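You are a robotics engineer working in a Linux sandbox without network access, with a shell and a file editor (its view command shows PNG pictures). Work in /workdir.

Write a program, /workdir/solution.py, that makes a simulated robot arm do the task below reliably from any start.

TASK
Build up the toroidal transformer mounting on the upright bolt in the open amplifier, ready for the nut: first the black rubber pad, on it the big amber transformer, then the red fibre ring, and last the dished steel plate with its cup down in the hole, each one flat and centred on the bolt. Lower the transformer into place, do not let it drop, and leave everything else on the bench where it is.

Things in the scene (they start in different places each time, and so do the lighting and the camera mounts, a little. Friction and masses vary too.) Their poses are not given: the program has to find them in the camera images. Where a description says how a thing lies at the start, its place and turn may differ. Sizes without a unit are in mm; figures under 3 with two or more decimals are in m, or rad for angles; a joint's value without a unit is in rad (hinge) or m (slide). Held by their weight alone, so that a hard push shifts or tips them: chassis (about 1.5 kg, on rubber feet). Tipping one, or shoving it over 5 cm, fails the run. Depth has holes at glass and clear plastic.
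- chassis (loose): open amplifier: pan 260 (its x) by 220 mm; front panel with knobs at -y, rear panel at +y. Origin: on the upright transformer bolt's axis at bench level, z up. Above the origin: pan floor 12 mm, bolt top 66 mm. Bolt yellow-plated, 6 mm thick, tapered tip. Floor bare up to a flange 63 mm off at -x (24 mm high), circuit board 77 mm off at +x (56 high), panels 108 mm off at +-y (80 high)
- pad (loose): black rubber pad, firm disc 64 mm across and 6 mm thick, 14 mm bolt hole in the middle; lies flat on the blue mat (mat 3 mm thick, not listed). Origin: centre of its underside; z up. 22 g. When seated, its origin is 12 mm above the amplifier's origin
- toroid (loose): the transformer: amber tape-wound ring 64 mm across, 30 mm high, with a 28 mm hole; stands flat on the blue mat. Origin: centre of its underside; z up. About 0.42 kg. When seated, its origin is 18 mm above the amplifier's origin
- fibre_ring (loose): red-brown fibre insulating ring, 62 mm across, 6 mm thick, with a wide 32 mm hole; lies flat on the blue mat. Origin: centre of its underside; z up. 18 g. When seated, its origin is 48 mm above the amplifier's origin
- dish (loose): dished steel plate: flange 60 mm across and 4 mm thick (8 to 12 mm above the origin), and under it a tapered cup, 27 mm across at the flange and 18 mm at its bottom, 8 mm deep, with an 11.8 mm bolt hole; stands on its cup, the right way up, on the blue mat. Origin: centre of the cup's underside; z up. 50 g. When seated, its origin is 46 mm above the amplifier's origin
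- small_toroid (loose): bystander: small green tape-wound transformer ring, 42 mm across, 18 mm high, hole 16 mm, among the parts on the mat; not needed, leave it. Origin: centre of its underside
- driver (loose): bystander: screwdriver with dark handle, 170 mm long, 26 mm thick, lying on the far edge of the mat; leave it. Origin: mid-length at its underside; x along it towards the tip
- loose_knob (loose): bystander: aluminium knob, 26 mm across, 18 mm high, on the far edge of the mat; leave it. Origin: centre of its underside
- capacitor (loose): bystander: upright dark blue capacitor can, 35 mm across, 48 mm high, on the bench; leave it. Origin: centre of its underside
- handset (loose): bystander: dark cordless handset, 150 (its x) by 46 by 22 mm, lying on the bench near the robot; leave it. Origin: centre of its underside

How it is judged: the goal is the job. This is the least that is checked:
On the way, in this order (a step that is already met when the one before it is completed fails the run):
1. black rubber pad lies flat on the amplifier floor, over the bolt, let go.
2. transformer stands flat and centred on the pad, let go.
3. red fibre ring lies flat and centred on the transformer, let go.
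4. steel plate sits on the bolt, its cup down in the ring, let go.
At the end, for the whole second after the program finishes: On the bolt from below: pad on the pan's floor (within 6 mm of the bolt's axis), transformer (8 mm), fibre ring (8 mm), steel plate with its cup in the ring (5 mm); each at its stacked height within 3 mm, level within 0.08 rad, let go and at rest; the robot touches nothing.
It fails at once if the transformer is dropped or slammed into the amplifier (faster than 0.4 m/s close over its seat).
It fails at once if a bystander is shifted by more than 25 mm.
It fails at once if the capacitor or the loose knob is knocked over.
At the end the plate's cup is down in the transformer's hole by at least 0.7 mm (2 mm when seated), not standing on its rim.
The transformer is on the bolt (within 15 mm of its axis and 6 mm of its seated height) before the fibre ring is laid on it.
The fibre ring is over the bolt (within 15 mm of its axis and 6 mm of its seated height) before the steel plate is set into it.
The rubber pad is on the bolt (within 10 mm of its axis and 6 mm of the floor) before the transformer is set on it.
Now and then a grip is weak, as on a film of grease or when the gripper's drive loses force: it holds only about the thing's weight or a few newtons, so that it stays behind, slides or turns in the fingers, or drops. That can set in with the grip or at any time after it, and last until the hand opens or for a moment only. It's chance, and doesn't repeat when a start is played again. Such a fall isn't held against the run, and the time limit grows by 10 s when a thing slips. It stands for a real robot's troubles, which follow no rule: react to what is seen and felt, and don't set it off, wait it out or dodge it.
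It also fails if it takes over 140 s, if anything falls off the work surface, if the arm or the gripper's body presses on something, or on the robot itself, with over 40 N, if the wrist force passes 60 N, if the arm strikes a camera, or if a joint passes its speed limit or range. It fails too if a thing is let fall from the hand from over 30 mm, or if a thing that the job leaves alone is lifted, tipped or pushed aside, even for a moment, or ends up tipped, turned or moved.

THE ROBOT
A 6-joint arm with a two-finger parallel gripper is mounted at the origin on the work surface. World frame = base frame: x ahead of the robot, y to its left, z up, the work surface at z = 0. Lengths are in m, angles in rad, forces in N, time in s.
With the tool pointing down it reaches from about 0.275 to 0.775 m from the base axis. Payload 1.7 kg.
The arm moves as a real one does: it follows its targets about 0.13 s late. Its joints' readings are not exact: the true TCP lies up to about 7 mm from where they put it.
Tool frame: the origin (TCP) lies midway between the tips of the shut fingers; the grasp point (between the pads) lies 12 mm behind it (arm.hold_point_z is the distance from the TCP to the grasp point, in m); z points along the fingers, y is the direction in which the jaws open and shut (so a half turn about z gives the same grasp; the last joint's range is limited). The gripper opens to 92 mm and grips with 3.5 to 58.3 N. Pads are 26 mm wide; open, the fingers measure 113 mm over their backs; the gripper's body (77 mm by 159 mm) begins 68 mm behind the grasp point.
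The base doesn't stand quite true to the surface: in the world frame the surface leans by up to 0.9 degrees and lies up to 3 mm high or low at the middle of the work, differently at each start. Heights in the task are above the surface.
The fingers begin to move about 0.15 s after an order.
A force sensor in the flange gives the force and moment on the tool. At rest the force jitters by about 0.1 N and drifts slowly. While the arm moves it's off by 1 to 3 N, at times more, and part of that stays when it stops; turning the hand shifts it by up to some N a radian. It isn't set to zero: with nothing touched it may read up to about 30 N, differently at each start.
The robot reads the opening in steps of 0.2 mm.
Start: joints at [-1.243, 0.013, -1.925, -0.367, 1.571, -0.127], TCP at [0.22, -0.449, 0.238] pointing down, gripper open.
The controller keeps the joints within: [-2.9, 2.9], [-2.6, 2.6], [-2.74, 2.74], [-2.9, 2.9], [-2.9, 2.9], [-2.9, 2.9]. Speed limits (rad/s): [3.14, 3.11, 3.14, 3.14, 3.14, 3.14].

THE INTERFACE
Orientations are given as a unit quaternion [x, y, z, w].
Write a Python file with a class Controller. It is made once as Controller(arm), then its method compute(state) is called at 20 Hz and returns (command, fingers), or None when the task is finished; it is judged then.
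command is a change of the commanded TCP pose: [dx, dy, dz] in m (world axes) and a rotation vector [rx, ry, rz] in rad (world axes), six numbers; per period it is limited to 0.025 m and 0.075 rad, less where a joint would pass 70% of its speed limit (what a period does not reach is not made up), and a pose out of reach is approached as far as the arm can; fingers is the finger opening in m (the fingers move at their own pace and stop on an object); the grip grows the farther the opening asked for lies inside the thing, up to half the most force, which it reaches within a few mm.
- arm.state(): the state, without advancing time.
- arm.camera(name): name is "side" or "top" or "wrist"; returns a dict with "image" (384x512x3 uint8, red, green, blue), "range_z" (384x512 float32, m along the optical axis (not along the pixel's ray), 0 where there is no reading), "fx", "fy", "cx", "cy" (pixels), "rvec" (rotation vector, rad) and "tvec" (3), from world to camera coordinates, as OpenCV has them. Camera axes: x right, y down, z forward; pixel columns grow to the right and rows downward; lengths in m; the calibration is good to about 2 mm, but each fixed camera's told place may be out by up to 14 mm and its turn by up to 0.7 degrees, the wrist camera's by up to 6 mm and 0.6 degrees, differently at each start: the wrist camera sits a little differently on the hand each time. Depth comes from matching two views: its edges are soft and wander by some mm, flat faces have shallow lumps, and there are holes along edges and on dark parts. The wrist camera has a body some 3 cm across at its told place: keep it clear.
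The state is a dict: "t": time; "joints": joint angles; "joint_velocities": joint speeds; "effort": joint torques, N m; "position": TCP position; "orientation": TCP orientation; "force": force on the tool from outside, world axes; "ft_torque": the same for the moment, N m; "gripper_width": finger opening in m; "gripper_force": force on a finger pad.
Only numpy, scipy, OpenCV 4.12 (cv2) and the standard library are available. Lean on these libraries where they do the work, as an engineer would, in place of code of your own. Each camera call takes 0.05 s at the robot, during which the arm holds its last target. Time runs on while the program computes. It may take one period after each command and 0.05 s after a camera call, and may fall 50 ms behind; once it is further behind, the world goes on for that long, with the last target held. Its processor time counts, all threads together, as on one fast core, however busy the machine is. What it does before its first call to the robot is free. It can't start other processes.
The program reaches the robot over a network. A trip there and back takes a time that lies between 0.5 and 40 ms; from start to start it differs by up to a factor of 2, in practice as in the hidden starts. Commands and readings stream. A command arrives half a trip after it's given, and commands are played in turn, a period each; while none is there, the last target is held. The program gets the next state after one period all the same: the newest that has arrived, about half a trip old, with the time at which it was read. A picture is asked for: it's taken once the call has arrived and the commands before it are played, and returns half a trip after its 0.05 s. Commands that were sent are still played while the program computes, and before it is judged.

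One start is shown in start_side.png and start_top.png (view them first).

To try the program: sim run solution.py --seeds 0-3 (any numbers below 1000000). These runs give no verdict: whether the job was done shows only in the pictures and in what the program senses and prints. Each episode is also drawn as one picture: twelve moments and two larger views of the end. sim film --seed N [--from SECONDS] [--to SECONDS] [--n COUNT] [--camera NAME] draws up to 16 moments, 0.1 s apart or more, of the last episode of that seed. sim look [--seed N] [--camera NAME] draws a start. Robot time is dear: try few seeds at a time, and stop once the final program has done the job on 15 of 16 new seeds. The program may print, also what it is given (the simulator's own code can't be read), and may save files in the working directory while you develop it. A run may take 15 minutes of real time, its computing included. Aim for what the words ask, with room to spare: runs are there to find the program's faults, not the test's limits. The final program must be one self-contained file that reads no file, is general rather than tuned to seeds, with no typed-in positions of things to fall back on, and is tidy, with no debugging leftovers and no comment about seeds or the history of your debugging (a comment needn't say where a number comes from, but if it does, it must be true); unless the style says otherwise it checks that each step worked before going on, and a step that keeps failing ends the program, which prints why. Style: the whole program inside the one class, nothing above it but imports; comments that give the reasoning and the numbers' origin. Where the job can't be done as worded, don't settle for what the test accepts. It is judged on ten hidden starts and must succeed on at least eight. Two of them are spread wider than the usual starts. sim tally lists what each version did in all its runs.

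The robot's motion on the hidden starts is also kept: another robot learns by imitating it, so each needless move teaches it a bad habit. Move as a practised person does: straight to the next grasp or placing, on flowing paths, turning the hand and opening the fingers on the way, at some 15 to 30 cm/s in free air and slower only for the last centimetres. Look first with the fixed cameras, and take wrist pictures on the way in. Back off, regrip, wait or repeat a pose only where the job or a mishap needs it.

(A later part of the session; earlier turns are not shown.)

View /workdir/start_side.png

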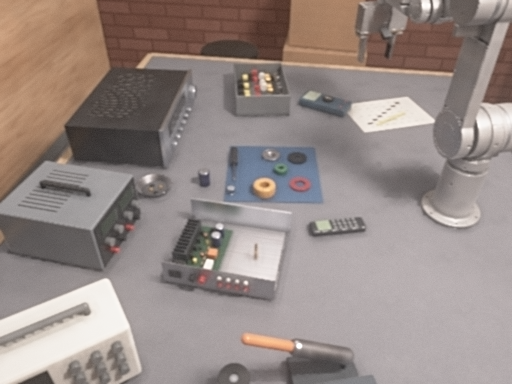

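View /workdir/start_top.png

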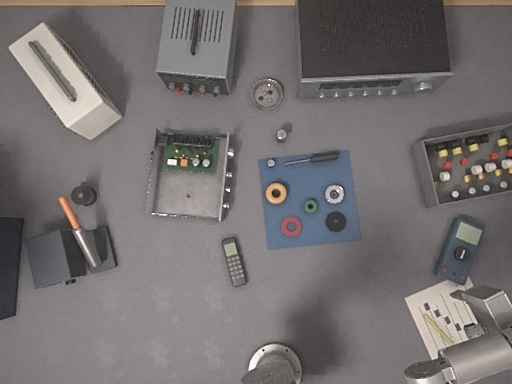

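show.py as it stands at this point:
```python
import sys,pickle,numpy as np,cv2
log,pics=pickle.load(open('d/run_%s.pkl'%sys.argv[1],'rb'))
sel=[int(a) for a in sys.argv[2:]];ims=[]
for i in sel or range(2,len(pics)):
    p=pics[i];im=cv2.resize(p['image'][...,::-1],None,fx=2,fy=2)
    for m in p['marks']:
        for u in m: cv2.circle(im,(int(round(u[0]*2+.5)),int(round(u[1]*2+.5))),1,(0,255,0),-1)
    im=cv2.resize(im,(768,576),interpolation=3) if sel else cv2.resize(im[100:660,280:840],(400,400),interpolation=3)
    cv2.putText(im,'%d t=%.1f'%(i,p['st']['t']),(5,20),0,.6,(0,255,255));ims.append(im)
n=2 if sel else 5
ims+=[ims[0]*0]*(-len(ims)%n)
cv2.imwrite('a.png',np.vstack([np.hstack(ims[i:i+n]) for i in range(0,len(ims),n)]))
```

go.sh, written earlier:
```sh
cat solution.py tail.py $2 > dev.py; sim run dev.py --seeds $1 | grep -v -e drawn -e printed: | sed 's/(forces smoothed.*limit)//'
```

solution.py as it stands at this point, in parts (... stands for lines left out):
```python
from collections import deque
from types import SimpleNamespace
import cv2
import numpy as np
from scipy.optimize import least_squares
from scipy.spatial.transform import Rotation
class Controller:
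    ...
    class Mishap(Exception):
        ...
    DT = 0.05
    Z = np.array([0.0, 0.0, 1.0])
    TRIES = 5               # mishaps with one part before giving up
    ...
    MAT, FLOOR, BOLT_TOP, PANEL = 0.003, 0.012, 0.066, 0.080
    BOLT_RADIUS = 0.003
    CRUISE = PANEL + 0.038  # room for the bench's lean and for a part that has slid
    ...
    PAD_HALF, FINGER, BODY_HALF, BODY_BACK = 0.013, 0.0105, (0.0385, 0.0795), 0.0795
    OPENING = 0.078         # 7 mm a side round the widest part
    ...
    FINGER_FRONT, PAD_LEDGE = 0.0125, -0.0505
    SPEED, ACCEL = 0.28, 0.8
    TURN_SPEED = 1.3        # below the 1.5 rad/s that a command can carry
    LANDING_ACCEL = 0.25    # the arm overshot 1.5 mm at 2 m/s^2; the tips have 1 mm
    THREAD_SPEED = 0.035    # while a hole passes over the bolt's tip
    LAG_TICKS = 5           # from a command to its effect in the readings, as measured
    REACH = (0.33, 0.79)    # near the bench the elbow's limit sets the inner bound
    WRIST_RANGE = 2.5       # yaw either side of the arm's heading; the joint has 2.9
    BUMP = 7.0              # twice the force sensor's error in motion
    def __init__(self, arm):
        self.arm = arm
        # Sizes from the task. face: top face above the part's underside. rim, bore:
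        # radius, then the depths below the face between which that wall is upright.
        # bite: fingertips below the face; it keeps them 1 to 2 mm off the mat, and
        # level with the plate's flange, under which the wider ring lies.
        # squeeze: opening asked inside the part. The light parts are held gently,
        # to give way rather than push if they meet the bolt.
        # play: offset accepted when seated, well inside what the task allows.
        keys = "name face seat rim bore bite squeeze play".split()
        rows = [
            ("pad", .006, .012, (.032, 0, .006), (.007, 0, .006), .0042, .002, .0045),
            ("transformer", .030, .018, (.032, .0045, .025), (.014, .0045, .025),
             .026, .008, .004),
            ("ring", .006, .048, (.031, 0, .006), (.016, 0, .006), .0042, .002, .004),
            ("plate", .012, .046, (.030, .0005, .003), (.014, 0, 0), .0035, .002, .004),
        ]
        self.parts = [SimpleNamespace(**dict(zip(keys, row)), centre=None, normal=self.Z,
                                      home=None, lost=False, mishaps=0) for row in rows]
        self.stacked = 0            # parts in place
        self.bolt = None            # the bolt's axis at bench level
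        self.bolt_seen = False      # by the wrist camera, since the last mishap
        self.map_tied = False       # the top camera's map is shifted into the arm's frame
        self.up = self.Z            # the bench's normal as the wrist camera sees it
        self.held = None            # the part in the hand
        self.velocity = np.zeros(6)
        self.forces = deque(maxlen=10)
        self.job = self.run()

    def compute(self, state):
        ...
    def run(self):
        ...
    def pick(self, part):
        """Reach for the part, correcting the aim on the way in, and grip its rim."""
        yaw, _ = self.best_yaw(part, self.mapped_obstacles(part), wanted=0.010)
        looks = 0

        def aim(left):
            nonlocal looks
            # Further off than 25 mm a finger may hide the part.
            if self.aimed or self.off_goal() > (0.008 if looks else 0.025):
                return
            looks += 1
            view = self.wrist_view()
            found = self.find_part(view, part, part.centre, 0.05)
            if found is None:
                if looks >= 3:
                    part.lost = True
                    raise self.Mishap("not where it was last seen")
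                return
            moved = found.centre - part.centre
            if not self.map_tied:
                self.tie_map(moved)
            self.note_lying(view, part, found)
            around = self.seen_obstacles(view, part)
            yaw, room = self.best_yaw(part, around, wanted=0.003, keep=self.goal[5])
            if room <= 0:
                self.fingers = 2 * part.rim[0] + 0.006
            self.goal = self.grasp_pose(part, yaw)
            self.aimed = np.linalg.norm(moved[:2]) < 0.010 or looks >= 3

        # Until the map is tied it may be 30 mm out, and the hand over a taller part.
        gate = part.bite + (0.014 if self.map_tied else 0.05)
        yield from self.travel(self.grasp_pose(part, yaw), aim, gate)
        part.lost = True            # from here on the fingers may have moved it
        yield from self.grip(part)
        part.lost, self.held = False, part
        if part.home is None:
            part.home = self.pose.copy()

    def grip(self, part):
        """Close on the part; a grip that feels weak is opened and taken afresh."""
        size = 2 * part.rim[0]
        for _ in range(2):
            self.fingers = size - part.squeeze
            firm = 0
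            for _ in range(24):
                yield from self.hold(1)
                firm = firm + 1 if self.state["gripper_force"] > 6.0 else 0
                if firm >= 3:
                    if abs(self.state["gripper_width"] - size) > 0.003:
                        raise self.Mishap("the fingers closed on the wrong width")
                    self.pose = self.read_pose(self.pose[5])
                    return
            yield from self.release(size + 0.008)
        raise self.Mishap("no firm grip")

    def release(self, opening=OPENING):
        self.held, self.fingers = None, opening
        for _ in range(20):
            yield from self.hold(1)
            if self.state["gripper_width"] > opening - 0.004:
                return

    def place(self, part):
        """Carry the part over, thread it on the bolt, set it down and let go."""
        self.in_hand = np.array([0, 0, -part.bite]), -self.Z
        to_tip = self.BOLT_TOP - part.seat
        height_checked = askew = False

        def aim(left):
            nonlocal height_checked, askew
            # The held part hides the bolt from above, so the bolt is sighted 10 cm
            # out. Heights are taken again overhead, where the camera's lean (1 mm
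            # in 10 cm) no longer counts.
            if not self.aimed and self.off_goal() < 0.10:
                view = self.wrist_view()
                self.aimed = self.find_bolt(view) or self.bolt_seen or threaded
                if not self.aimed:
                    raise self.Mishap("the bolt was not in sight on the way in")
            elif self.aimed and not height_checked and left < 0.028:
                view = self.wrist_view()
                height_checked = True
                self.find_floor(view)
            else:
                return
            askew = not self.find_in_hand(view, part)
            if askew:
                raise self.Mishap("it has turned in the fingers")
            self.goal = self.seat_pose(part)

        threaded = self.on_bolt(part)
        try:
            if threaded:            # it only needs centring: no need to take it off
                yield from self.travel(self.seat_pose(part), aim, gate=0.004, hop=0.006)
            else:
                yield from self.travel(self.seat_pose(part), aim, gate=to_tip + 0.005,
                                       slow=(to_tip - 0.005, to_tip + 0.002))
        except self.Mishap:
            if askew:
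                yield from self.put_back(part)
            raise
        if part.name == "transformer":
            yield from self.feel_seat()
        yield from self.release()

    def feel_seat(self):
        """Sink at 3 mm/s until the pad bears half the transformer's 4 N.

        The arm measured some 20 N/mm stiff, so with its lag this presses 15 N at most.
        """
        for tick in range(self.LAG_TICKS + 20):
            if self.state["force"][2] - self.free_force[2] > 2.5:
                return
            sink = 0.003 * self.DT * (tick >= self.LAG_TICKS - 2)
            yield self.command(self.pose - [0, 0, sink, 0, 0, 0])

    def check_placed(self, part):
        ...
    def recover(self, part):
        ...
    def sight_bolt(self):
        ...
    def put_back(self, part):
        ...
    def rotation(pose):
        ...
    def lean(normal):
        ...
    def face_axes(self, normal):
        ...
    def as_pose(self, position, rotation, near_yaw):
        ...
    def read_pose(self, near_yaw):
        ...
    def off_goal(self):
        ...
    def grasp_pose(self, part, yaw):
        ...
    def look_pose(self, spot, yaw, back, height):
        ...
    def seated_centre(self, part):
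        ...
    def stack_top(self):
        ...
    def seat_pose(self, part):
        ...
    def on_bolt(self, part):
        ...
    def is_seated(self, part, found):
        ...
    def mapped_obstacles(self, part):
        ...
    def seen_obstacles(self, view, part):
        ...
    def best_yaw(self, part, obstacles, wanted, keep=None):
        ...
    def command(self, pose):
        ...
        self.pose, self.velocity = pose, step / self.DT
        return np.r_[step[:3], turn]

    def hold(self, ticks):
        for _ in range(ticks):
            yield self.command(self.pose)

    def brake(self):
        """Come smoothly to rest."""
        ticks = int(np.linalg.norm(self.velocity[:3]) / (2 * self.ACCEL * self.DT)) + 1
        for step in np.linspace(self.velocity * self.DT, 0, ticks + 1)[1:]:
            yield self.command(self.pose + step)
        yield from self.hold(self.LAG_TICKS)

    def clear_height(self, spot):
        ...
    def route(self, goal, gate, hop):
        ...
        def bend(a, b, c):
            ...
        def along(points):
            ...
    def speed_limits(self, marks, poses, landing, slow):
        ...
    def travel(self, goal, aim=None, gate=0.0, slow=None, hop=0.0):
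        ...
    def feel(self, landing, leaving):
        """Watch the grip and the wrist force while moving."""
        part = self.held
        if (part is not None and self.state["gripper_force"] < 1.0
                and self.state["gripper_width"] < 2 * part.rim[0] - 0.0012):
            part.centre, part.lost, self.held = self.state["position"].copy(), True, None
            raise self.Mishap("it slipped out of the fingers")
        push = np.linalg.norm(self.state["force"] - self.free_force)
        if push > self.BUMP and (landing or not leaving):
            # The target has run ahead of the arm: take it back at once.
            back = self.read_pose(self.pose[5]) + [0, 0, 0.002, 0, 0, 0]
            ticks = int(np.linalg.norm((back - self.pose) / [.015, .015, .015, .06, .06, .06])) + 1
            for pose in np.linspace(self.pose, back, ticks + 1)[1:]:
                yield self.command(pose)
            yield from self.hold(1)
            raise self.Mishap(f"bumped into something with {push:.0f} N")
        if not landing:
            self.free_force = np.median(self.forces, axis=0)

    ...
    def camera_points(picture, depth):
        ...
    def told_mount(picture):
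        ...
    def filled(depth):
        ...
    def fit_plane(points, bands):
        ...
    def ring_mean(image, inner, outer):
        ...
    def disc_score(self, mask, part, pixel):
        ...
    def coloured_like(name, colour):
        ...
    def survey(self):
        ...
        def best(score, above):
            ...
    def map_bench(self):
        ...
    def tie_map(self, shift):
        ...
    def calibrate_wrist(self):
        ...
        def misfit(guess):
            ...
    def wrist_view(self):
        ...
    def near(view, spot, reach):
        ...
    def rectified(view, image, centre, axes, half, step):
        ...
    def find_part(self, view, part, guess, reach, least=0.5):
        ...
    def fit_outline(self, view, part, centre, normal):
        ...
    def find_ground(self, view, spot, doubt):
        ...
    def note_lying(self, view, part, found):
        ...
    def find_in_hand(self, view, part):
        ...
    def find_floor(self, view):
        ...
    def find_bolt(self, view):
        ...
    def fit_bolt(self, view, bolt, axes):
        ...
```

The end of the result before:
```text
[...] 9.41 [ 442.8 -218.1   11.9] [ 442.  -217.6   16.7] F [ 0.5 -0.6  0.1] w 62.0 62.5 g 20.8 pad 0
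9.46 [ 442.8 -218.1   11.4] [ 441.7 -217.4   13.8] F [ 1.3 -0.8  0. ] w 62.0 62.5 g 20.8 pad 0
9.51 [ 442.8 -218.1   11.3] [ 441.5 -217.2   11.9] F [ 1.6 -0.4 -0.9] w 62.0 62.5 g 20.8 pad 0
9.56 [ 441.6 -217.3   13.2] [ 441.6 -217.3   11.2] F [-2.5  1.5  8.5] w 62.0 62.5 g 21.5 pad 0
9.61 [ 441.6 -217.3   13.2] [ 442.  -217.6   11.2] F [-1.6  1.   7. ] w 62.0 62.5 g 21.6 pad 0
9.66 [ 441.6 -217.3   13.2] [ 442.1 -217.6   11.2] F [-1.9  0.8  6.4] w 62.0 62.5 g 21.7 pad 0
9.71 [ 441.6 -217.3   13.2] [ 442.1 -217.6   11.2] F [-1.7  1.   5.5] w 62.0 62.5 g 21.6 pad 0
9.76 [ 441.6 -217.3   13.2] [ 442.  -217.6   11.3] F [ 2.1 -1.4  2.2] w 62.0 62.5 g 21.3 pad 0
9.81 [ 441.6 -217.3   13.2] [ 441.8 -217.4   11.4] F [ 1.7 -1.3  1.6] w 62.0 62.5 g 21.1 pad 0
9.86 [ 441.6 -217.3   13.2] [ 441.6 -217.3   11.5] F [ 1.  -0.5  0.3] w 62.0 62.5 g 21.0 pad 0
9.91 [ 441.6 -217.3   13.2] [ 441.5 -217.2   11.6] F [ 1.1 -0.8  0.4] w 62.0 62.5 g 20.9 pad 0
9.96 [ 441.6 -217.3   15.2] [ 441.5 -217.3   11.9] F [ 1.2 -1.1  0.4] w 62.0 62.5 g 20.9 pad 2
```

```bash
cd /workdir; cat > ed.py <<'E'
def edit(*pairs):
    s=open('/workdir/solution.py').read()
    for a,b in pairs:
        assert s.count(a)==1,(s.count(a),a)
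        s=s.replace(a,b)
    open('/workdir/solution.py','w').write(s)
E
python3 - <<'E'
from ed import edit
edit(('''                    self.pose = self.read_pose(self.pose[5])
''',''),
('''        part.lost = True            # from''','''        yield from self.settle()
        part.lost = True            # from'''),
('''        if part.name == "transformer":
            yield from self.feel_seat()''','''        yield from self.settle()
        if part.name == "transformer":
            yield from self.feel_seat()'''),
('''        for tick in range(self.LAG_TICKS + 20):
            if self.state["force"][2] - self.free_force[2] > 2.5:
                return
            sink = 0.003 * self.DT * (tick >= self.LAG_TICKS - 2)
            yield self.command(self.pose - [0, 0, sink, 0, 0, 0])
''','''        for _ in range(20):
            if self.borne():
                return
            yield self.command(self.pose - [0, 0, 0.003 * self.DT, 0, 0, 0])
'''),
('''    def brake(self):''','''    def borne(self):
        return self.state["force"][2] - self.free_force[2] > 2.5

    def settle(self):
        """Friction leaves the arm up to a mm short of its target: make that up."""
        for tick in range(16):
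            miss = self.state["position"] - self.goal[:3]
            if self.borne() or (miss[2] < 0.0004 and np.linalg.norm(miss[:2]) < 0.0012):
                return
            due = tick % self.LAG_TICKS == 2    # the last command has taken effect
            yield self.command(self.pose - due * np.r_[np.clip(miss, -0.002, 0.002), 0, 0, 0])

    def brake(self):'''),
('''        if push > self.BUMP and (landing or not leaving):''','''        arrived = np.linalg.norm(self.state["position"] - self.goal[:3]) < 0.002
        if push > self.BUMP and (landing or not leaving) and not arrived:'''),
('''(.007, 0, .006), .0042''','(.007, 0, .006), .0049'),
('''(.016, 0, .006), .0042''','(.016, 0, .006), .0049'),
('''(.014, 0, 0), .0035''','(.014, 0, 0), .0055'),
('''left < 0.028:''','''left < max(to_tip - 0.002, 0.004):'''),
)
E
cat >> tail.py <<'E'
    def settle(s):
        t=s.state['t'];p=s.pose.copy();yield from super().settle();s.say('   settle %.2f'%(s.state['t']-t),(s.pose-p)[:3]*1000,'miss',(s.state['position']-s.goal[:3])*1000,'F',s.state['force']-s.free_force)
    def grip(s,p):
        yield from super().grip(p);s.say('   grip',p.name,'%.1f %.1f'%(s.state['gripper_width']*1000,s.state['gripper_force']),'F',s.state['force']-s.free_force)
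    def release(s,*a):
        s.say('   release miss',(s.state['position']-s.goal[:3])*1000,'F',s.state['force']-s.free_force);yield from super().release(*a)
E
sh go.sh 0-1; cat d/run_61976.txt d/run_75848.txt; python3 show.py 61976
```

View /workdir/a.png

```text
seed 0: ran (31.73 s, 0.08 s of it while the program computed)
  peaks : {'wrist_N': 5.4, 'joint_speed': 0.28}
    8.0 pad True [ 0.3 -1.1 -0. ] tilt 0.002
    16.1 transformer True [ 0.2 -0.3 -0.1] tilt 0.004
    22.7 ring True [-0.  -0.3  0. ] tilt 0.000
    30.3 plate True [ 0.  -0.2 -1.5] tilt 0.005
    Done: all four parts were seen seated on the bolt
    key 61976
seed 1: ran (34.67 s, 0.09 s of it while the program computed)
  peaks : {'wrist_N': 5.83, 'joint_speed': 0.28}
    8.8 pad True [-1.8 -0.1  0. ] tilt 0.002
    17.8 transformer True [ 0.   0.  -0.3] tilt 0.001
    25.0 ring True [-0.  -0.5 -0.1] tilt 0.001
    33.3 plate True [-0.3 -0.3 -1.6] tilt 0.002
    Done: all four parts were seen seated on the bolt
    key 75848
2 run
0.00 survey {'pad': 1.36, 'transformer': 1.41, 'ring': 1.47, 'plate': 1.36, 'bolt': 2.29}
0.00 fix [ 2.8 -1.9  0.9] yaw -1.4181856491550129
0.00    yaw -1.42 room 10.0
2.78 #2 pad 1.0 at [540.5  79.8   8.6] d [-7.2 -1.7 -0.4] tool [ -9.6  -1.1 109.3] n [ 0.4 -0.7] edge [-1.2  0.3]
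2.78    yaw -1.42 room 3.0
4.22    settle 0.35 [ 0.2 -0.4 -1.1] miss [ 0.2  0.5 -0.1] F [0.4 0.4 0.8]
4.67    grip pad 62.7 27.2 F [-0.3 -0.1 -0. ]
6.07    floor [-0.2  0.4 -2. ] [ 0.4 -0.6]
6.07    fine-rough [-1.8 -0.4  0. ]
6.07    bolt True [ 442.8 -217.    -2.4] d [-0.4  3.3 -2. ]
6.07 #3 pad 0.89 at [ 471.3 -137.2  123.7] d [-0.   0.9  0.8] tool [-0.9 -0.1 -5.7] n [0.1 0.1] edge [-0.   0.9]
6.75    floor [0.  0.1 0.2] [ 0.4 -0.8]
6.75 #4 pad 0.89 at [ 443.3 -217.2   72.6] d [-0.   0.2 -0.1] tool [-1.1 -0.2 -5.7] n [ 0.1 -0. ] edge [-0.  -1.8]
7.68    settle 0.05 [0. 0. 0.] miss [-1.   0.6  0.3] F [-0.1 -0.1 -0.3]
7.68    release miss [-1.   0.6  0.3] F [-0.1 -0.1 -0.3]
7.98 #5 pad 0.95 at [ 442.9 -217.7   15.9] d [-0.  -0.6  0.1] tool [-0.8  0.1 -4.7] n [0.2 0. ] edge [-0.  -0.6]
7.98    floor [ 0.  -0.   0.1] [ 0.4 -0.8]
7.98    fine-rough [-0.6  2.   0. ]
7.98    bolt True [ 442.5 -216.3   -2.1] d [-0.3  0.5  0.1]
7.98    yaw -1.42 room 10.0
10.37 #6 transformer 0.94 at [662.  191.8  32.7] d [2.  2.3 0.2] tool [-17.2  -9.1  60. ] n [ 0.2 -0.5] edge [0.  0.3]
10.37    yaw -1.42 room 3.0
11.60    settle 0.35 [-0.1  0.3 -1. ] miss [0.2 0.1 0.1] F [-0.2  0.2  0.6]
12.00    grip transformer 63.7 29.1 F [ 0.6 -0.1  0.9]
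13.95    floor [-0.  -0.1 -0.3] [ 0.4 -0.7]
13.95    fine-rough [-1.   0.4  0. ]
13.95    bolt True [ 443.2 -216.5   -2.4] d [ 0.7 -0.1 -0.3]
13.95 #7 transformer 0.82 at [ 481.1 -145.8  142.1] d [0.  0.3 0.5] tool [ -0.3  -0.  -26.5] n [ 0. -0.] edge [0.  0.3]
14.58    floor [0.  0.1 0.2] [ 0.4 -0.8]
14.58 #8 transformer 0.88 at [ 445.  -216.1   97.5] d [-0.  -0.3  0. ] tool [ -0.    0.  -26.5] n [ 0.  -0.1] edge [-0.  -0.3]
15.77    settle 0.35 [-0.   0.  -0.9] miss [ 0.  -0.3  0. ] F [ 0.5 -0.4 -0.4]
15.82    release miss [ 0.1 -0.4 -0.1] F [-1.4  0.4  3.1]
16.12 #9 transformer 0.92 at [ 443.7 -217.4   45.6] d [ 0.2 -0.3 -0.1] tool [  0.   -0.1 -26.6] n [ 0.1 -0.3] edge [-1.8 -0.3]
16.12    yaw -1.42 room 10.0
17.95 #10 ring 1.0 at [628.5  33.6   7.9] d [ 1.1  0.6 -0.7] tool [-11.9  -8.7  79.4] n [ 0.3 -0.3] edge [-0.9  0.6]
17.95    yaw -1.42 room 3.0
19.18    settle 0.35 [-0.2  0.3 -1.1] miss [0.3 0.  0. ] F [-0.4 -0.2  0.3]
19.63    grip ring 61.0 29.1 F [0.2 0.2 0.1]
21.03    floor [-0.  -0.1 -0.2] [ 0.4 -0.7]
21.03    bolt True [ 443.2 -216.5   -2.4] d [-0.  -0.1 -0.2]
21.03 #11 ring 0.88 at [ 495.3 -147.4  121. ] d [ 0.3 -0.9  0.5] tool [ 0.9 -0.2 -5.5] n [0.1 0. ] edge [ 0.3 -0.9]
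21.82    floor [0.  0.1 0.2] [ 0.3 -0.8]
21.82 #12 ring 0.88 at [ 445.  -216.2   72.5] d [ 0.  0. -0.] tool [ 0.9 -0.2 -5.4] n [ 0.1 -0. ] edge [0. 0.]
22.40    settle 0.05 [0. 0. 0.] miss [-0.5 -0.   0.2] F [-0.1  0.5  0.1]
22.40    release miss [-0.5 -0.   0.2] F [-0.1  0.5  0.1]
22.70 #13 ring 0.91 at [ 443.5 -217.4   51.8] d [-0.  -0.3  0. ] tool [ 1.  -0.1 -5. ] n [0.1 0. ] edge [-0.  -0.3]
22.70    yaw -1.00 room 10.0
24.73 #14 plate 0.95 at [710.8  79.3  12.3] d [-3.1  1.1 -2.3] tool [ -9.6 -11.9  76.8] n [ 0.9 -0.2] edge [ 0.9 -0.9]
24.73    yaw -1.00 room 3.0
25.67    settle 0.10 [0. 0. 0.] miss [-0.5 -0.3  0.3] F [ 0.6 -0.  -0.1]
26.12    grip plate 59.0 29.1 F [ 0.1 -0.1  1.2]
27.82    floor [-0.  -0.1 -0.2] [ 0.4 -0.6]
27.82    bolt True [ 443.2 -216.5   -2.4] d [-0.  -0.1 -0.2]
27.82 #15 plate 0.67 at [ 501.4 -152.1  121.5] d [-0.3  0.3 -0.4] tool [-0.3  0.2 -5.1] n [0.2 0.2] edge [-0.3  0.3]
28.55    floor [0.  0.1 0.1] [ 0.3 -0.8]
28.55 #16 plate 0.77 at [ 445.4 -217.2   81. ] d [ 0.2 -0.6 -0. ] tool [ 0.3  0.1 -5.1] n [0.2 0.2] edge [-1.8 -0.6]
29.18    settle 0.05 [0. 0. 0.] miss [-0.4 -0.   0.2] F [-0.3 -0.9 -0. ]
29.18    release miss [-0.4 -0.   0.2] F [-0.3 -0.9 -0. ]
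30.33 #17 plate 0.71 at [ 443.6 -217.4   54.2] d [ 0.  -0.2 -1.5] tool [ 1.8 -1.  56.5] n [-0.4  0.1] edge [0.  1.8]
0.00 survey {'pad': 1.28, 'transformer': 1.37, 'ring': 1.48, 'plate': 1.29, 'bolt': 1.79}
0.00 fix [1.9 4.2 0.4] yaw 0.9038124747914904
0.00    yaw 0.38 room 10.0
2.39 #2 pad 1.0 at [ 661.1 -194.7    3.4] d [  6.6 -21.4  -5.6] tool [ 15.6  17.9 123. ] n [1.6 0.6] edge [0.6 0.6]
2.39    yaw 0.38 room 3.0
2.88 #3 pad 1.0 at [ 662.  -194.7    3.7] d [ 0.9 -0.   0.2] tool [-0.   6.7 51.3] n [ 0.2 -0. ] edge [ 0.9 -0. ]
2.88    yaw 0.38 room 3.0
4.16    settle 0.35 [-0.1  0.2 -0.9] miss [ 0.3 -0.3  0.3] F [-0.6 -0.4 -0.4]
4.66    grip pad 62.2 11.6 F [-0.6 -0.8 -0.8]
6.81    floor [-1.  -0.4  0.9] [1.5 0.6]
6.81    fine-rough [-2.2  1.4  0. ]
6.81    bolt True [564.2 322.5  -4.6] d [-5.2  2.8  1. ]
6.81 #4 pad 0.86 at [586.5 232.8 120.3] d [0.6 0.  0. ] tool [ 0.4  0.5 -4.9] n [0.1 0.1] edge [0.6 0. ]
7.49    floor [ 0.1 -0.   0.6] [1.4 0.6]
7.49 #5 pad 0.85 at [565.4 321.   69.9] d [-0.3  0.   0. ] tool [ 0.2  0.2 -4.9] n [ 0.1 -0. ] edge [-0.3  0. ]
8.47    settle 0.10 [0. 0. 0.] miss [-0.8 -0.6  0.1] F [-0.1  0.5  0.1]
8.47    release miss [-0.8 -0.6  0.1] F [-0.1  0.5  0.1]
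8.78 #6 pad 0.96 at [565.  322.7  13.9] d [ 0.3 -0.  -0.1] tool [ 0.5  0.3 -4.2] n [ 0.2 -0.1] edge [ 0.3 -0. ]
8.78    floor [-0.  0. -0.] [1.4 0.6]
8.78    fine-rough [-1.2 -2.   0.1]
8.78    bolt True [566.4 322.6  -4.1] d [ 2.1  0.1 -0.1]
8.78    yaw 0.90 room 10.0
11.51 #7 transformer 0.93 at [ 565.  -242.1   29.1] d [-0.6 -0.3  1.7] tool [-16.4   8.7  63.6] n [1.2 1.6] edge [-0.6 -0.3]
11.51    yaw 0.90 room 3.0
12.84    settle 0.35 [-0.1  0.2 -0.9] miss [ 0.3 -0.4  0.3] F [0.1 0.2 0. ]
13.24    grip transformer 63.7 29.1 F [ 0.  -0.3  0.1]
15.54    floor [-0.   0.  -0.6] [1.5 0.6]
15.54    fine-rough [-2.  1.  0.]
15.54    bolt True [563.8 322.8  -4.6] d [-2.6  0.2 -0.5]
15.54 #8 transformer 0.86 at [569.7 239.1 141.1] d [0.6 0.6 0. ] tool [  0.8   0.1 -26.1] n [ 0. -0.] edge [0.6 0.6]
16.22    floor [ 0.  -0.1  0.6] [1.4 0.7]
16.22 #9 transformer 0.85 at [566.9 322.2  92.8] d [ 0.  0. -0.] tool [  0.8   0.1 -26. ] n [0.1 0. ] edge [0. 0.]
17.35    settle 0.30 [-0.   0.2 -0.8] miss [ 0.  -0.1  0.3] F [ 0.2  0.7 -0.1]
17.45    release miss [-0.  -0.1 -0.2] F [-0.9  0.4  3.1]
17.75 #10 transformer 0.83 at [565.  323.3  43.7] d [ 0.   0.  -0.3] tool [  0.8   0.  -26. ] n [0.2 0. ] edge [0. 0.]
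17.75    yaw 0.90 room 10.0
19.88 #11 ring 0.99 at [622.7 -65.3   4.4] d [-3.4  2.3  1. ] tool [-11.5   4.5  81.8] n [1.3 1.5] edge [0.6 0.3]
19.88    yaw 0.90 room 3.0
21.12    settle 0.35 [-0.2 -0.1 -1. ] miss [ 0.3 -0.4  0.2] F [ 0.3 -0.1 -0.4]
21.67    grip ring 60.3 8.3 F [ 0.7  0.  -0.3]
23.37    floor [-0.   0.  -0.6] [1.4 0.6]
23.37    bolt True [563.8 322.8  -4.6] d [-0.   0.  -0.6]
23.37 #12 ring 0.85 at [580.4 239.1 121.6] d [0.9 0.9 0.1] tool [ 1.3  0.1 -5.1] n [0.1 0.1] edge [0.9 0.9]
24.15    floor [ 0.  -0.   0.5] [1.4 0.7]
24.15 #13 ring 0.84 at [566.1 323.1  68.3] d [0. 0. 0.] tool [ 1.3  0.1 -5.1] n [0.  0.1] edge [0. 0.]
24.73    settle 0.05 [0. 0. 0.] miss [-0.4 -0.3  0.2] F [0.1 0.8 0.1]
24.73    release miss [-0.4 -0.3  0.2] F [0.1 0.8 0.1]
25.03 #14 ring 0.84 at [565.2 322.9  49.8] d [-0.  -0.5 -0.1] tool [ 1.   0.3 -4.5] n [0.  0.1] edge [-0.   1.5]
25.03    yaw 0.90 room 10.0
27.22 #15 plate 0.94 at [ 483.4 -114.2   11.3] d [-4.2  3.2  1.9] tool [-15.7  -0.5  78.7] n [1.7 1.8] edge [1.8 1.2]
27.22    yaw 0.90 room 3.0
28.45    settle 0.35 [ 0.4 -0.3 -0.8] miss [ 0.5 -0.5  0.2] F [ 0.2 -0.6 -0.5]
28.90    grip plate 58.8 29.2 F [ 0.2 -0.  -0.9]
30.75    floor [-0.   0.  -0.8] [1.5 0.6]
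30.75    bolt True [563.8 322.8  -4.9] d [-0.   0.  -0.8]
30.75 #16 plate 0.79 at [553.4 236.3 122.1] d [0.9 0.9 0. ] tool [ 1.3  0.1 -5.6] n [1.5 1. ] edge [0.9 0.9]
31.48    floor [ 0.  -0.   0.8] [1.4 0.6]
31.48 #17 plate 0.7 at [566.9 321.5  77.5] d [ 0.3  0.3 -0.1] tool [ 1.7  0.2 -5.5] n [1.3 1. ] edge [0.3 0.3]
32.12    settle 0.05 [0. 0. 0.] miss [-0.2 -0.3  0.4] F [ 0.1  0.1 -0.2]
32.12    release miss [-0.2 -0.3  0.4] F [ 0.1  0.1 -0.2]
33.27 #18 plate 0.72 at [565.  323.1  52.3] d [-0.3 -0.3 -1.6] tool [ 3.6  1.1 56.7] n [-0.2  0. ] edge [-0.3 -0.3]
```

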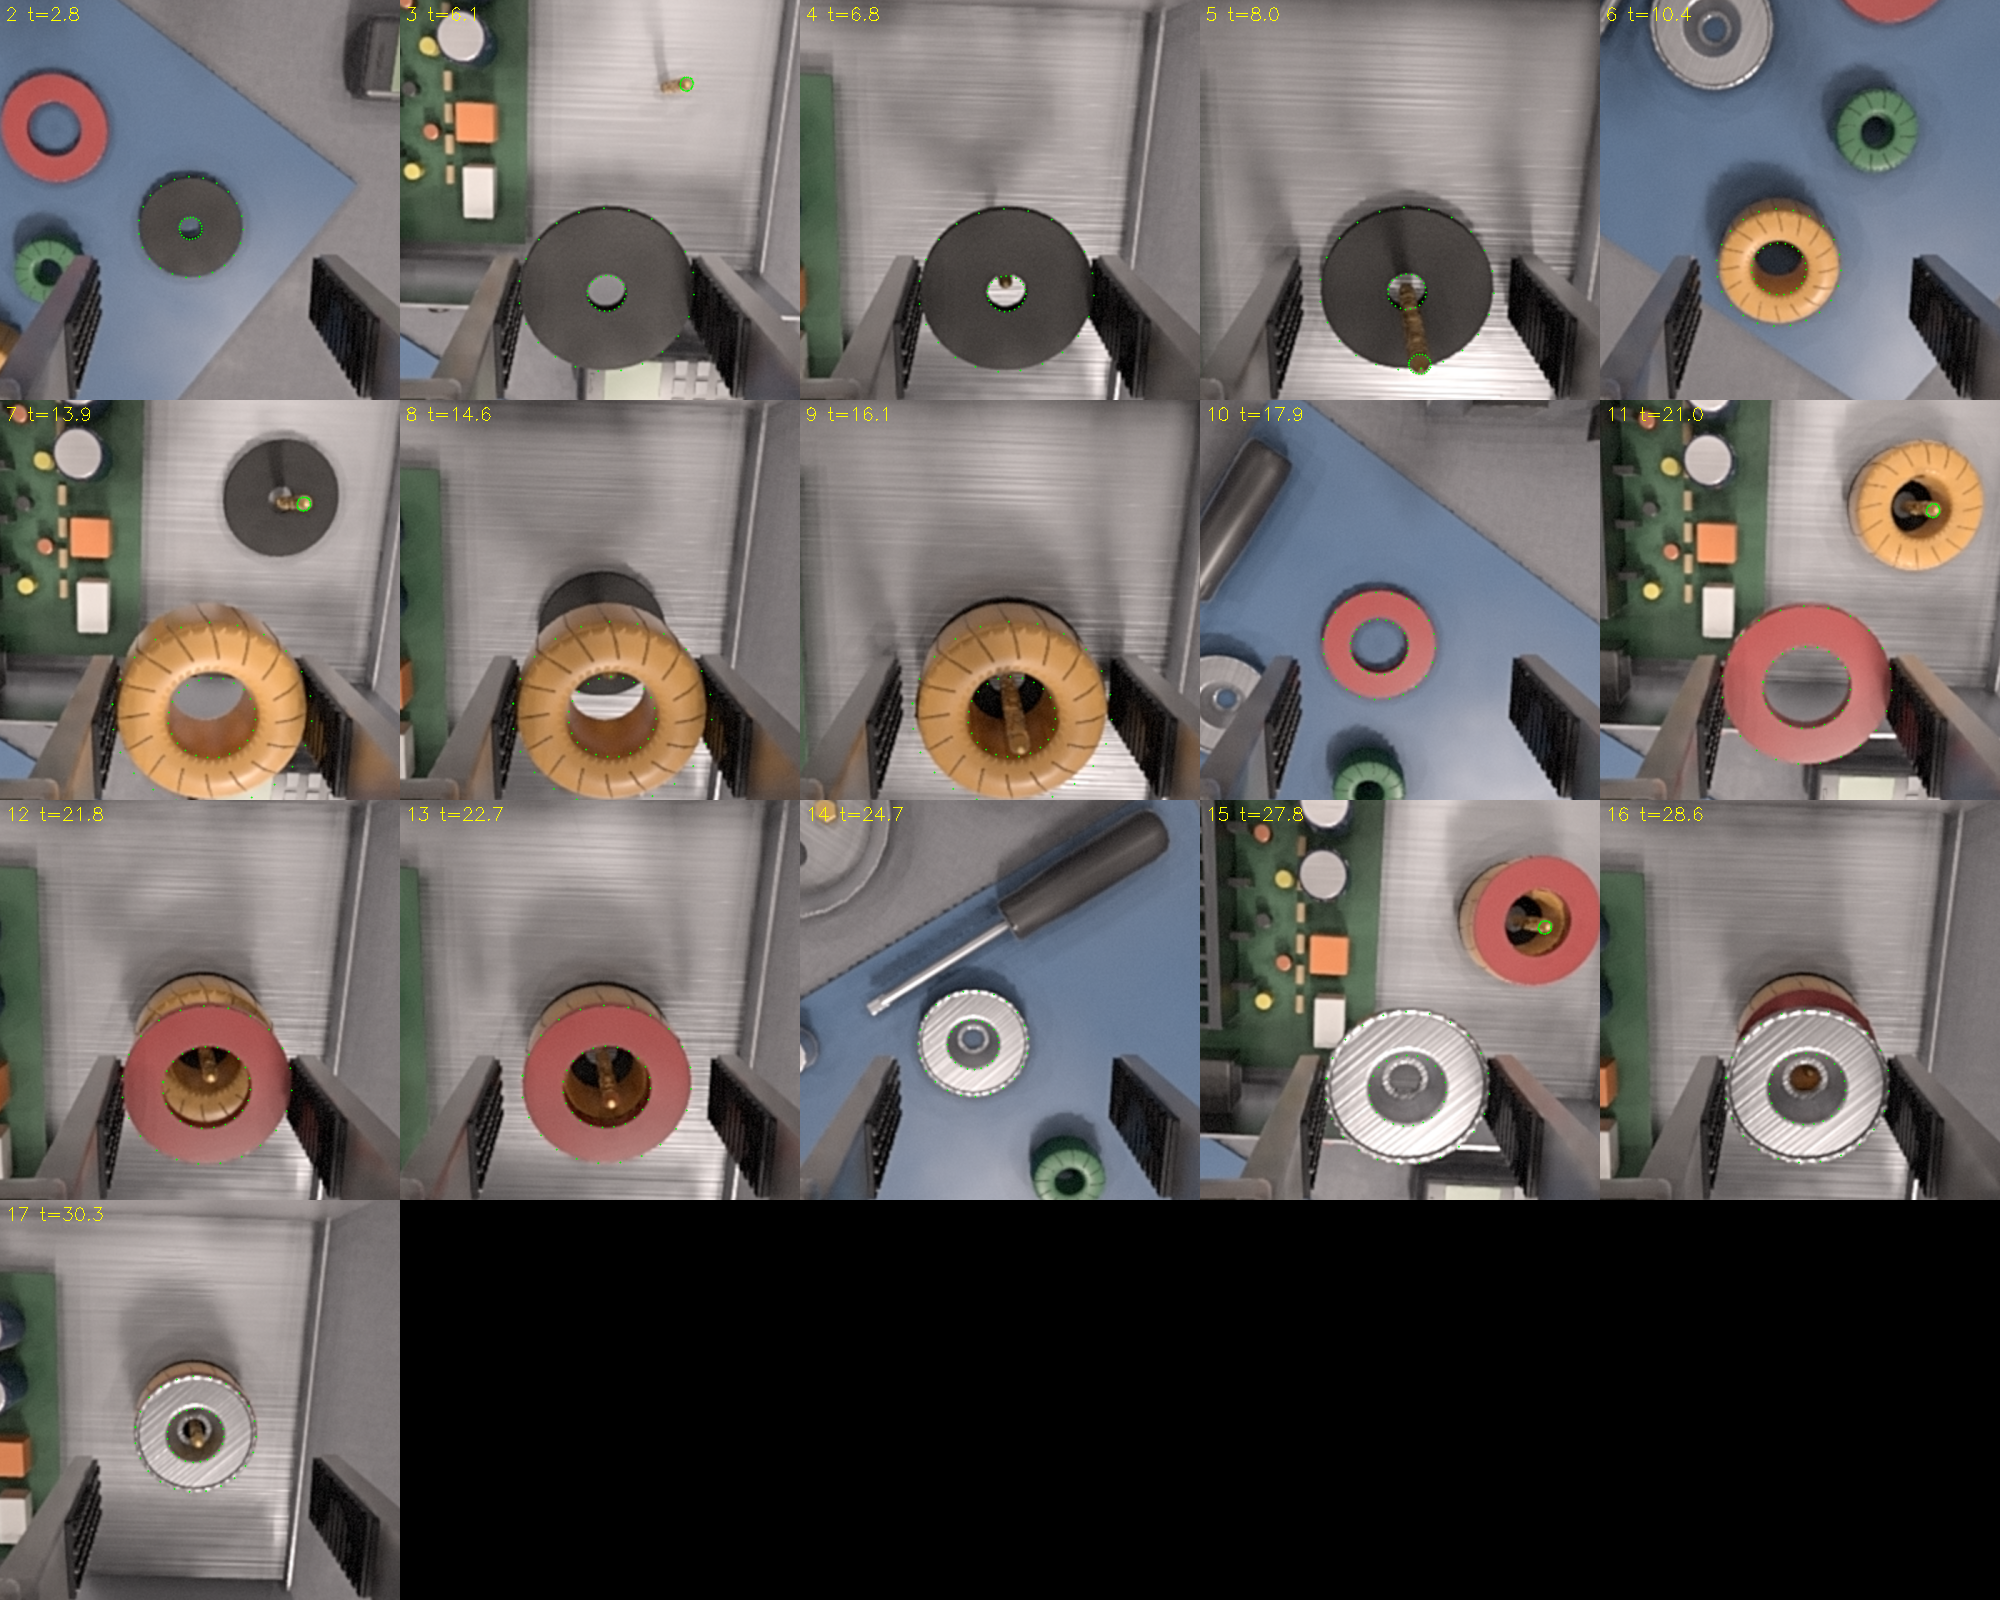

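```bash
cd /workdir; cat > off.py <<'E'
import pickle,numpy as np,cv2,time
from types import SimpleNamespace
from solution import Controller
np.set_printoptions(precision=1,suppress=True,linewidth=220)
def load(k):
    log,pics=pickle.load(open('d/run_%s.pkl'%k,'rb'));cur=[0]
    c=Controller(SimpleNamespace(camera=lambda n:pics[cur[0]]))
    c.state=pics[0]['st'];c.pose=c.read_pose(0);c.map_bench();cur[0]=1;c.calibrate_wrist()
    def view(i): cur[0]=i;c.state=pics[i]['st'];return c.wrist_view()
    return c,view,pics
E
cat > o1.py <<'E'
from off import *
def drift(self,before,view):
    matrix=before.lens@before.axes.T
    u,v,w=cv2.split(cv2.transform(view.points,np.c_[matrix,-matrix@before.eye]))
    grey=[cv2.convertScaleAbs(x.colour[...,1],alpha=110) for x in (before,view)]
    expected=cv2.remap(grey[0],u/w,v/w,cv2.INTER_LINEAR)
    z=view.points[...,2]
    z0=cv2.remap(before.points[...,2],u/w,v/w,cv2.INTER_NEAREST,borderValue=1)
    both=(abs(z0-z)<.005)&(z<self.bolt[2]+.06)
    both=cv2.blur(both.astype('f4'),(15,15))>.85
    corners=cv2.goodFeaturesToTrack(expected,60,.02,8,mask=both.astype('u1'))
    moved,ok,_=cv2.calcOpticalFlowPyrLK(expected,grey[1],corners,None,winSize=(15,15),maxLevel=1)
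    c,m=corners[ok>0],moved[ok>0]
    P=view.points[c[:,1].astype(int),c[:,0].astype(int)]
    rays=np.c_[m,np.ones(len(m))]@np.linalg.inv(view.lens).T@view.axes.T
    d=view.eye+rays*((P[:,2]-view.eye[2])/rays[:,2])[:,None]-P
    return np.median(d,0)*1000,len(d),np.median(abs(d-np.median(d,0)),0)*1000
for k,pairs,b,last in((61976,[(3,4),(7,8),(11,12),(15,16),(3,5),(4,5),(3,15)],[.4428,-.217,-.0022],17),(75848,[(4,5),(8,9),(12,13),(16,17),(4,6),(5,6),(4,16)],[.5642,.3225,-.0041],18)):
    c,view,pics=load(k);c.bolt=np.array(b)
    for i,j in pairs:
        a,b=view(i),view(j);t=time.time();print(i,j,*drift(c,a,b),round(time.time()-t,3))
    for i in (last-3,last-2,last):
        v=view(i);f=c.find_part(v,c.parts[3],v.tcp-[0,0,.03],.03);L=(v.points-f.centre)@c.face_axes(f.normal);r=np.hypot(L[...,0],L[...,1])
        print(np.array([np.median(L[...,2][abs(r-x/1000)<.0006])*1000 for x in list(range(6,34))+[40,45]]))
    for i in (2,3,4,5):
        v=view(i);f=c.find_part(v,c.parts[0],v.tcp-[0,0,.03],.03);r=np.linalg.norm(v.points-f.centre,axis=2);print(np.percentile(v.colour[abs(r-.022)<.006].sum(1),[5,50,95]))
    for i,_ in pairs[:4]:
        v=view(i);c.find_floor(v);ch=c.near(v,c.bolt,.02);P=(v.points[ch]-c.bolt)@c.face_axes(c.up);P=P[(P[:,2]>.058)&(P[:,2]<.071)];print('tip',len(P),P.mean(0)*1000)
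E
python3 o1.py
```

```bash
cd /workdir; ls -t pics | head -3; cp pics/$(ls -t pics | head -1) b.png
```

View /workdir/b.png

```text
3 4 [-0.6  1.6  0. ] 59 [0.8 1.4 0. ] 0.007
7 8 [-0.3  1.2  0. ] 60 [1.8 2.3 0. ] 0.006
11 12 [-0.1  2.6  0. ] 48 [1.8 1.8 0. ] 0.005
15 16 [-0.6  2.4  0. ] 56 [1.7 2.  0. ] 0.004
3 5 [-1.2  2.4  0. ] 49 [3.9 7.  0. ] 0.005
4 5 [0.2 0.1 0. ] 57 [0.4 0.3 0. ] 0.004
3 15 [-0.3 -0.   0. ] 60 [0.3 0.2 0. ] 0.005
[ -9.6  -9.1  -8.6  -7.5  -6.   -4.4  -3.   -1.8  -0.7  -0.2  -0.    0.    0.1   0.   -0.   -0.    0.   -0.   -0.1  -0.1   0.1 112.  183.  181.7 180.7 180.3 181.  180.  167.3 174.9]
[ -9.8  -9.4  -8.9  -8.   -6.2  -4.9  -3.4  -2.   -0.9  -0.3  -0.1  -0.   -0.1  -0.1  -0.   97.8 100.7  98.8  98.   97.   89.    1.    1.5  27.5  31.6  44.7  54.4  58.2  78.9  86.2]
[-13.5 -10.2  -9.1  -8.2  -6.9  -5.3  -3.8  -2.1  -0.9  -0.2  -0.1  -0.   -0.   -0.  160.  163.1 161.9 161.4 161.5 160.7 160.3 159.7 160.5 161.  160.2 158.  159.3 161.2  97.8 126.9]
[1.9 2.  2.3]
[1.9 2.2 2.4]
[1.5 1.8 2. ]
[1.4 1.7 1.9]
tip 58 [ 1.3 -0.4 62.4]
tip 62 [ 1.1 -0.2 62.9]
tip 70 [ 0.8 -0.4 62.6]
tip 56 [ 0.6 -0.4 62.5]
4 5 [ 1.6 -0.1  0. ] 44 [1.6 4.2 0. ] 0.005
8 9 [1.3 1.2 0. ] 43 [1.  3.5 0. ] 0.004
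12 13 [1.4 0.1 0. ] 45 [1.4 4.3 0. ] 0.004
16 17 [1.7 1.8 0. ] 39 [1.3 6.9 0. ] 0.004
4 6 [2.  0.3 0. ] 51 [1.1 2.6 0. ] 0.004
5 6 [0.6 0.4 0. ] 58 [0.3 0.4 0. ] 0.005
4 16 [0.1 0.2 0. ] 60 [0.4 0.7 0. ] 0.005
[ -9.7  -9.3  -8.7  -7.8  -6.5  -5.   -3.4  -2.   -0.9  -0.3  -0.1  -0.1  -0.   -0.   -0.1  -0.1  -0.1  -0.1  -0.   -0.    0.    0.3   0.6   0.5  -2.8  -6.6 187.8 186.7 161.  144.8]
[-11.5  -9.6  -9.   -8.4  -7.2  -5.6  -4.   -2.6  -1.2  -0.3  -0.1 101.8 100.7  99.9  99.2  98.5  97.2  96.3  94.8   0.4   0.5   0.8   1.3  26.   35.8  55.9  56.9  61.7  86.5  87.3]
[ -9.8  -9.5  -8.8  -8.3  -7.1  -5.4  -3.9  -2.3  -0.9  -0.3   0.    0.1 161.7 163.9 163.3 162.7 162.7 162.2 161.7 161.5 161.3 161.  160.8 160.6 160.4 158.5 161.5 162.3 105.1 130.4]
[1.8 1.9 2.1]
[1.5 1.9 2.1]
[0.5 1.3 1.8]
[0.6 1.4 2. ]
tip 55 [ 2.4 -0.5 62.5]
tip 44 [ 2.1 -0.3 62.9]
tip 56 [ 2.8 -0.2 62.5]
tip 58 [ 2.  -0.1 62.7]
```

```text
film_13_1.png
film_13_0.png
film_11_0.png
```

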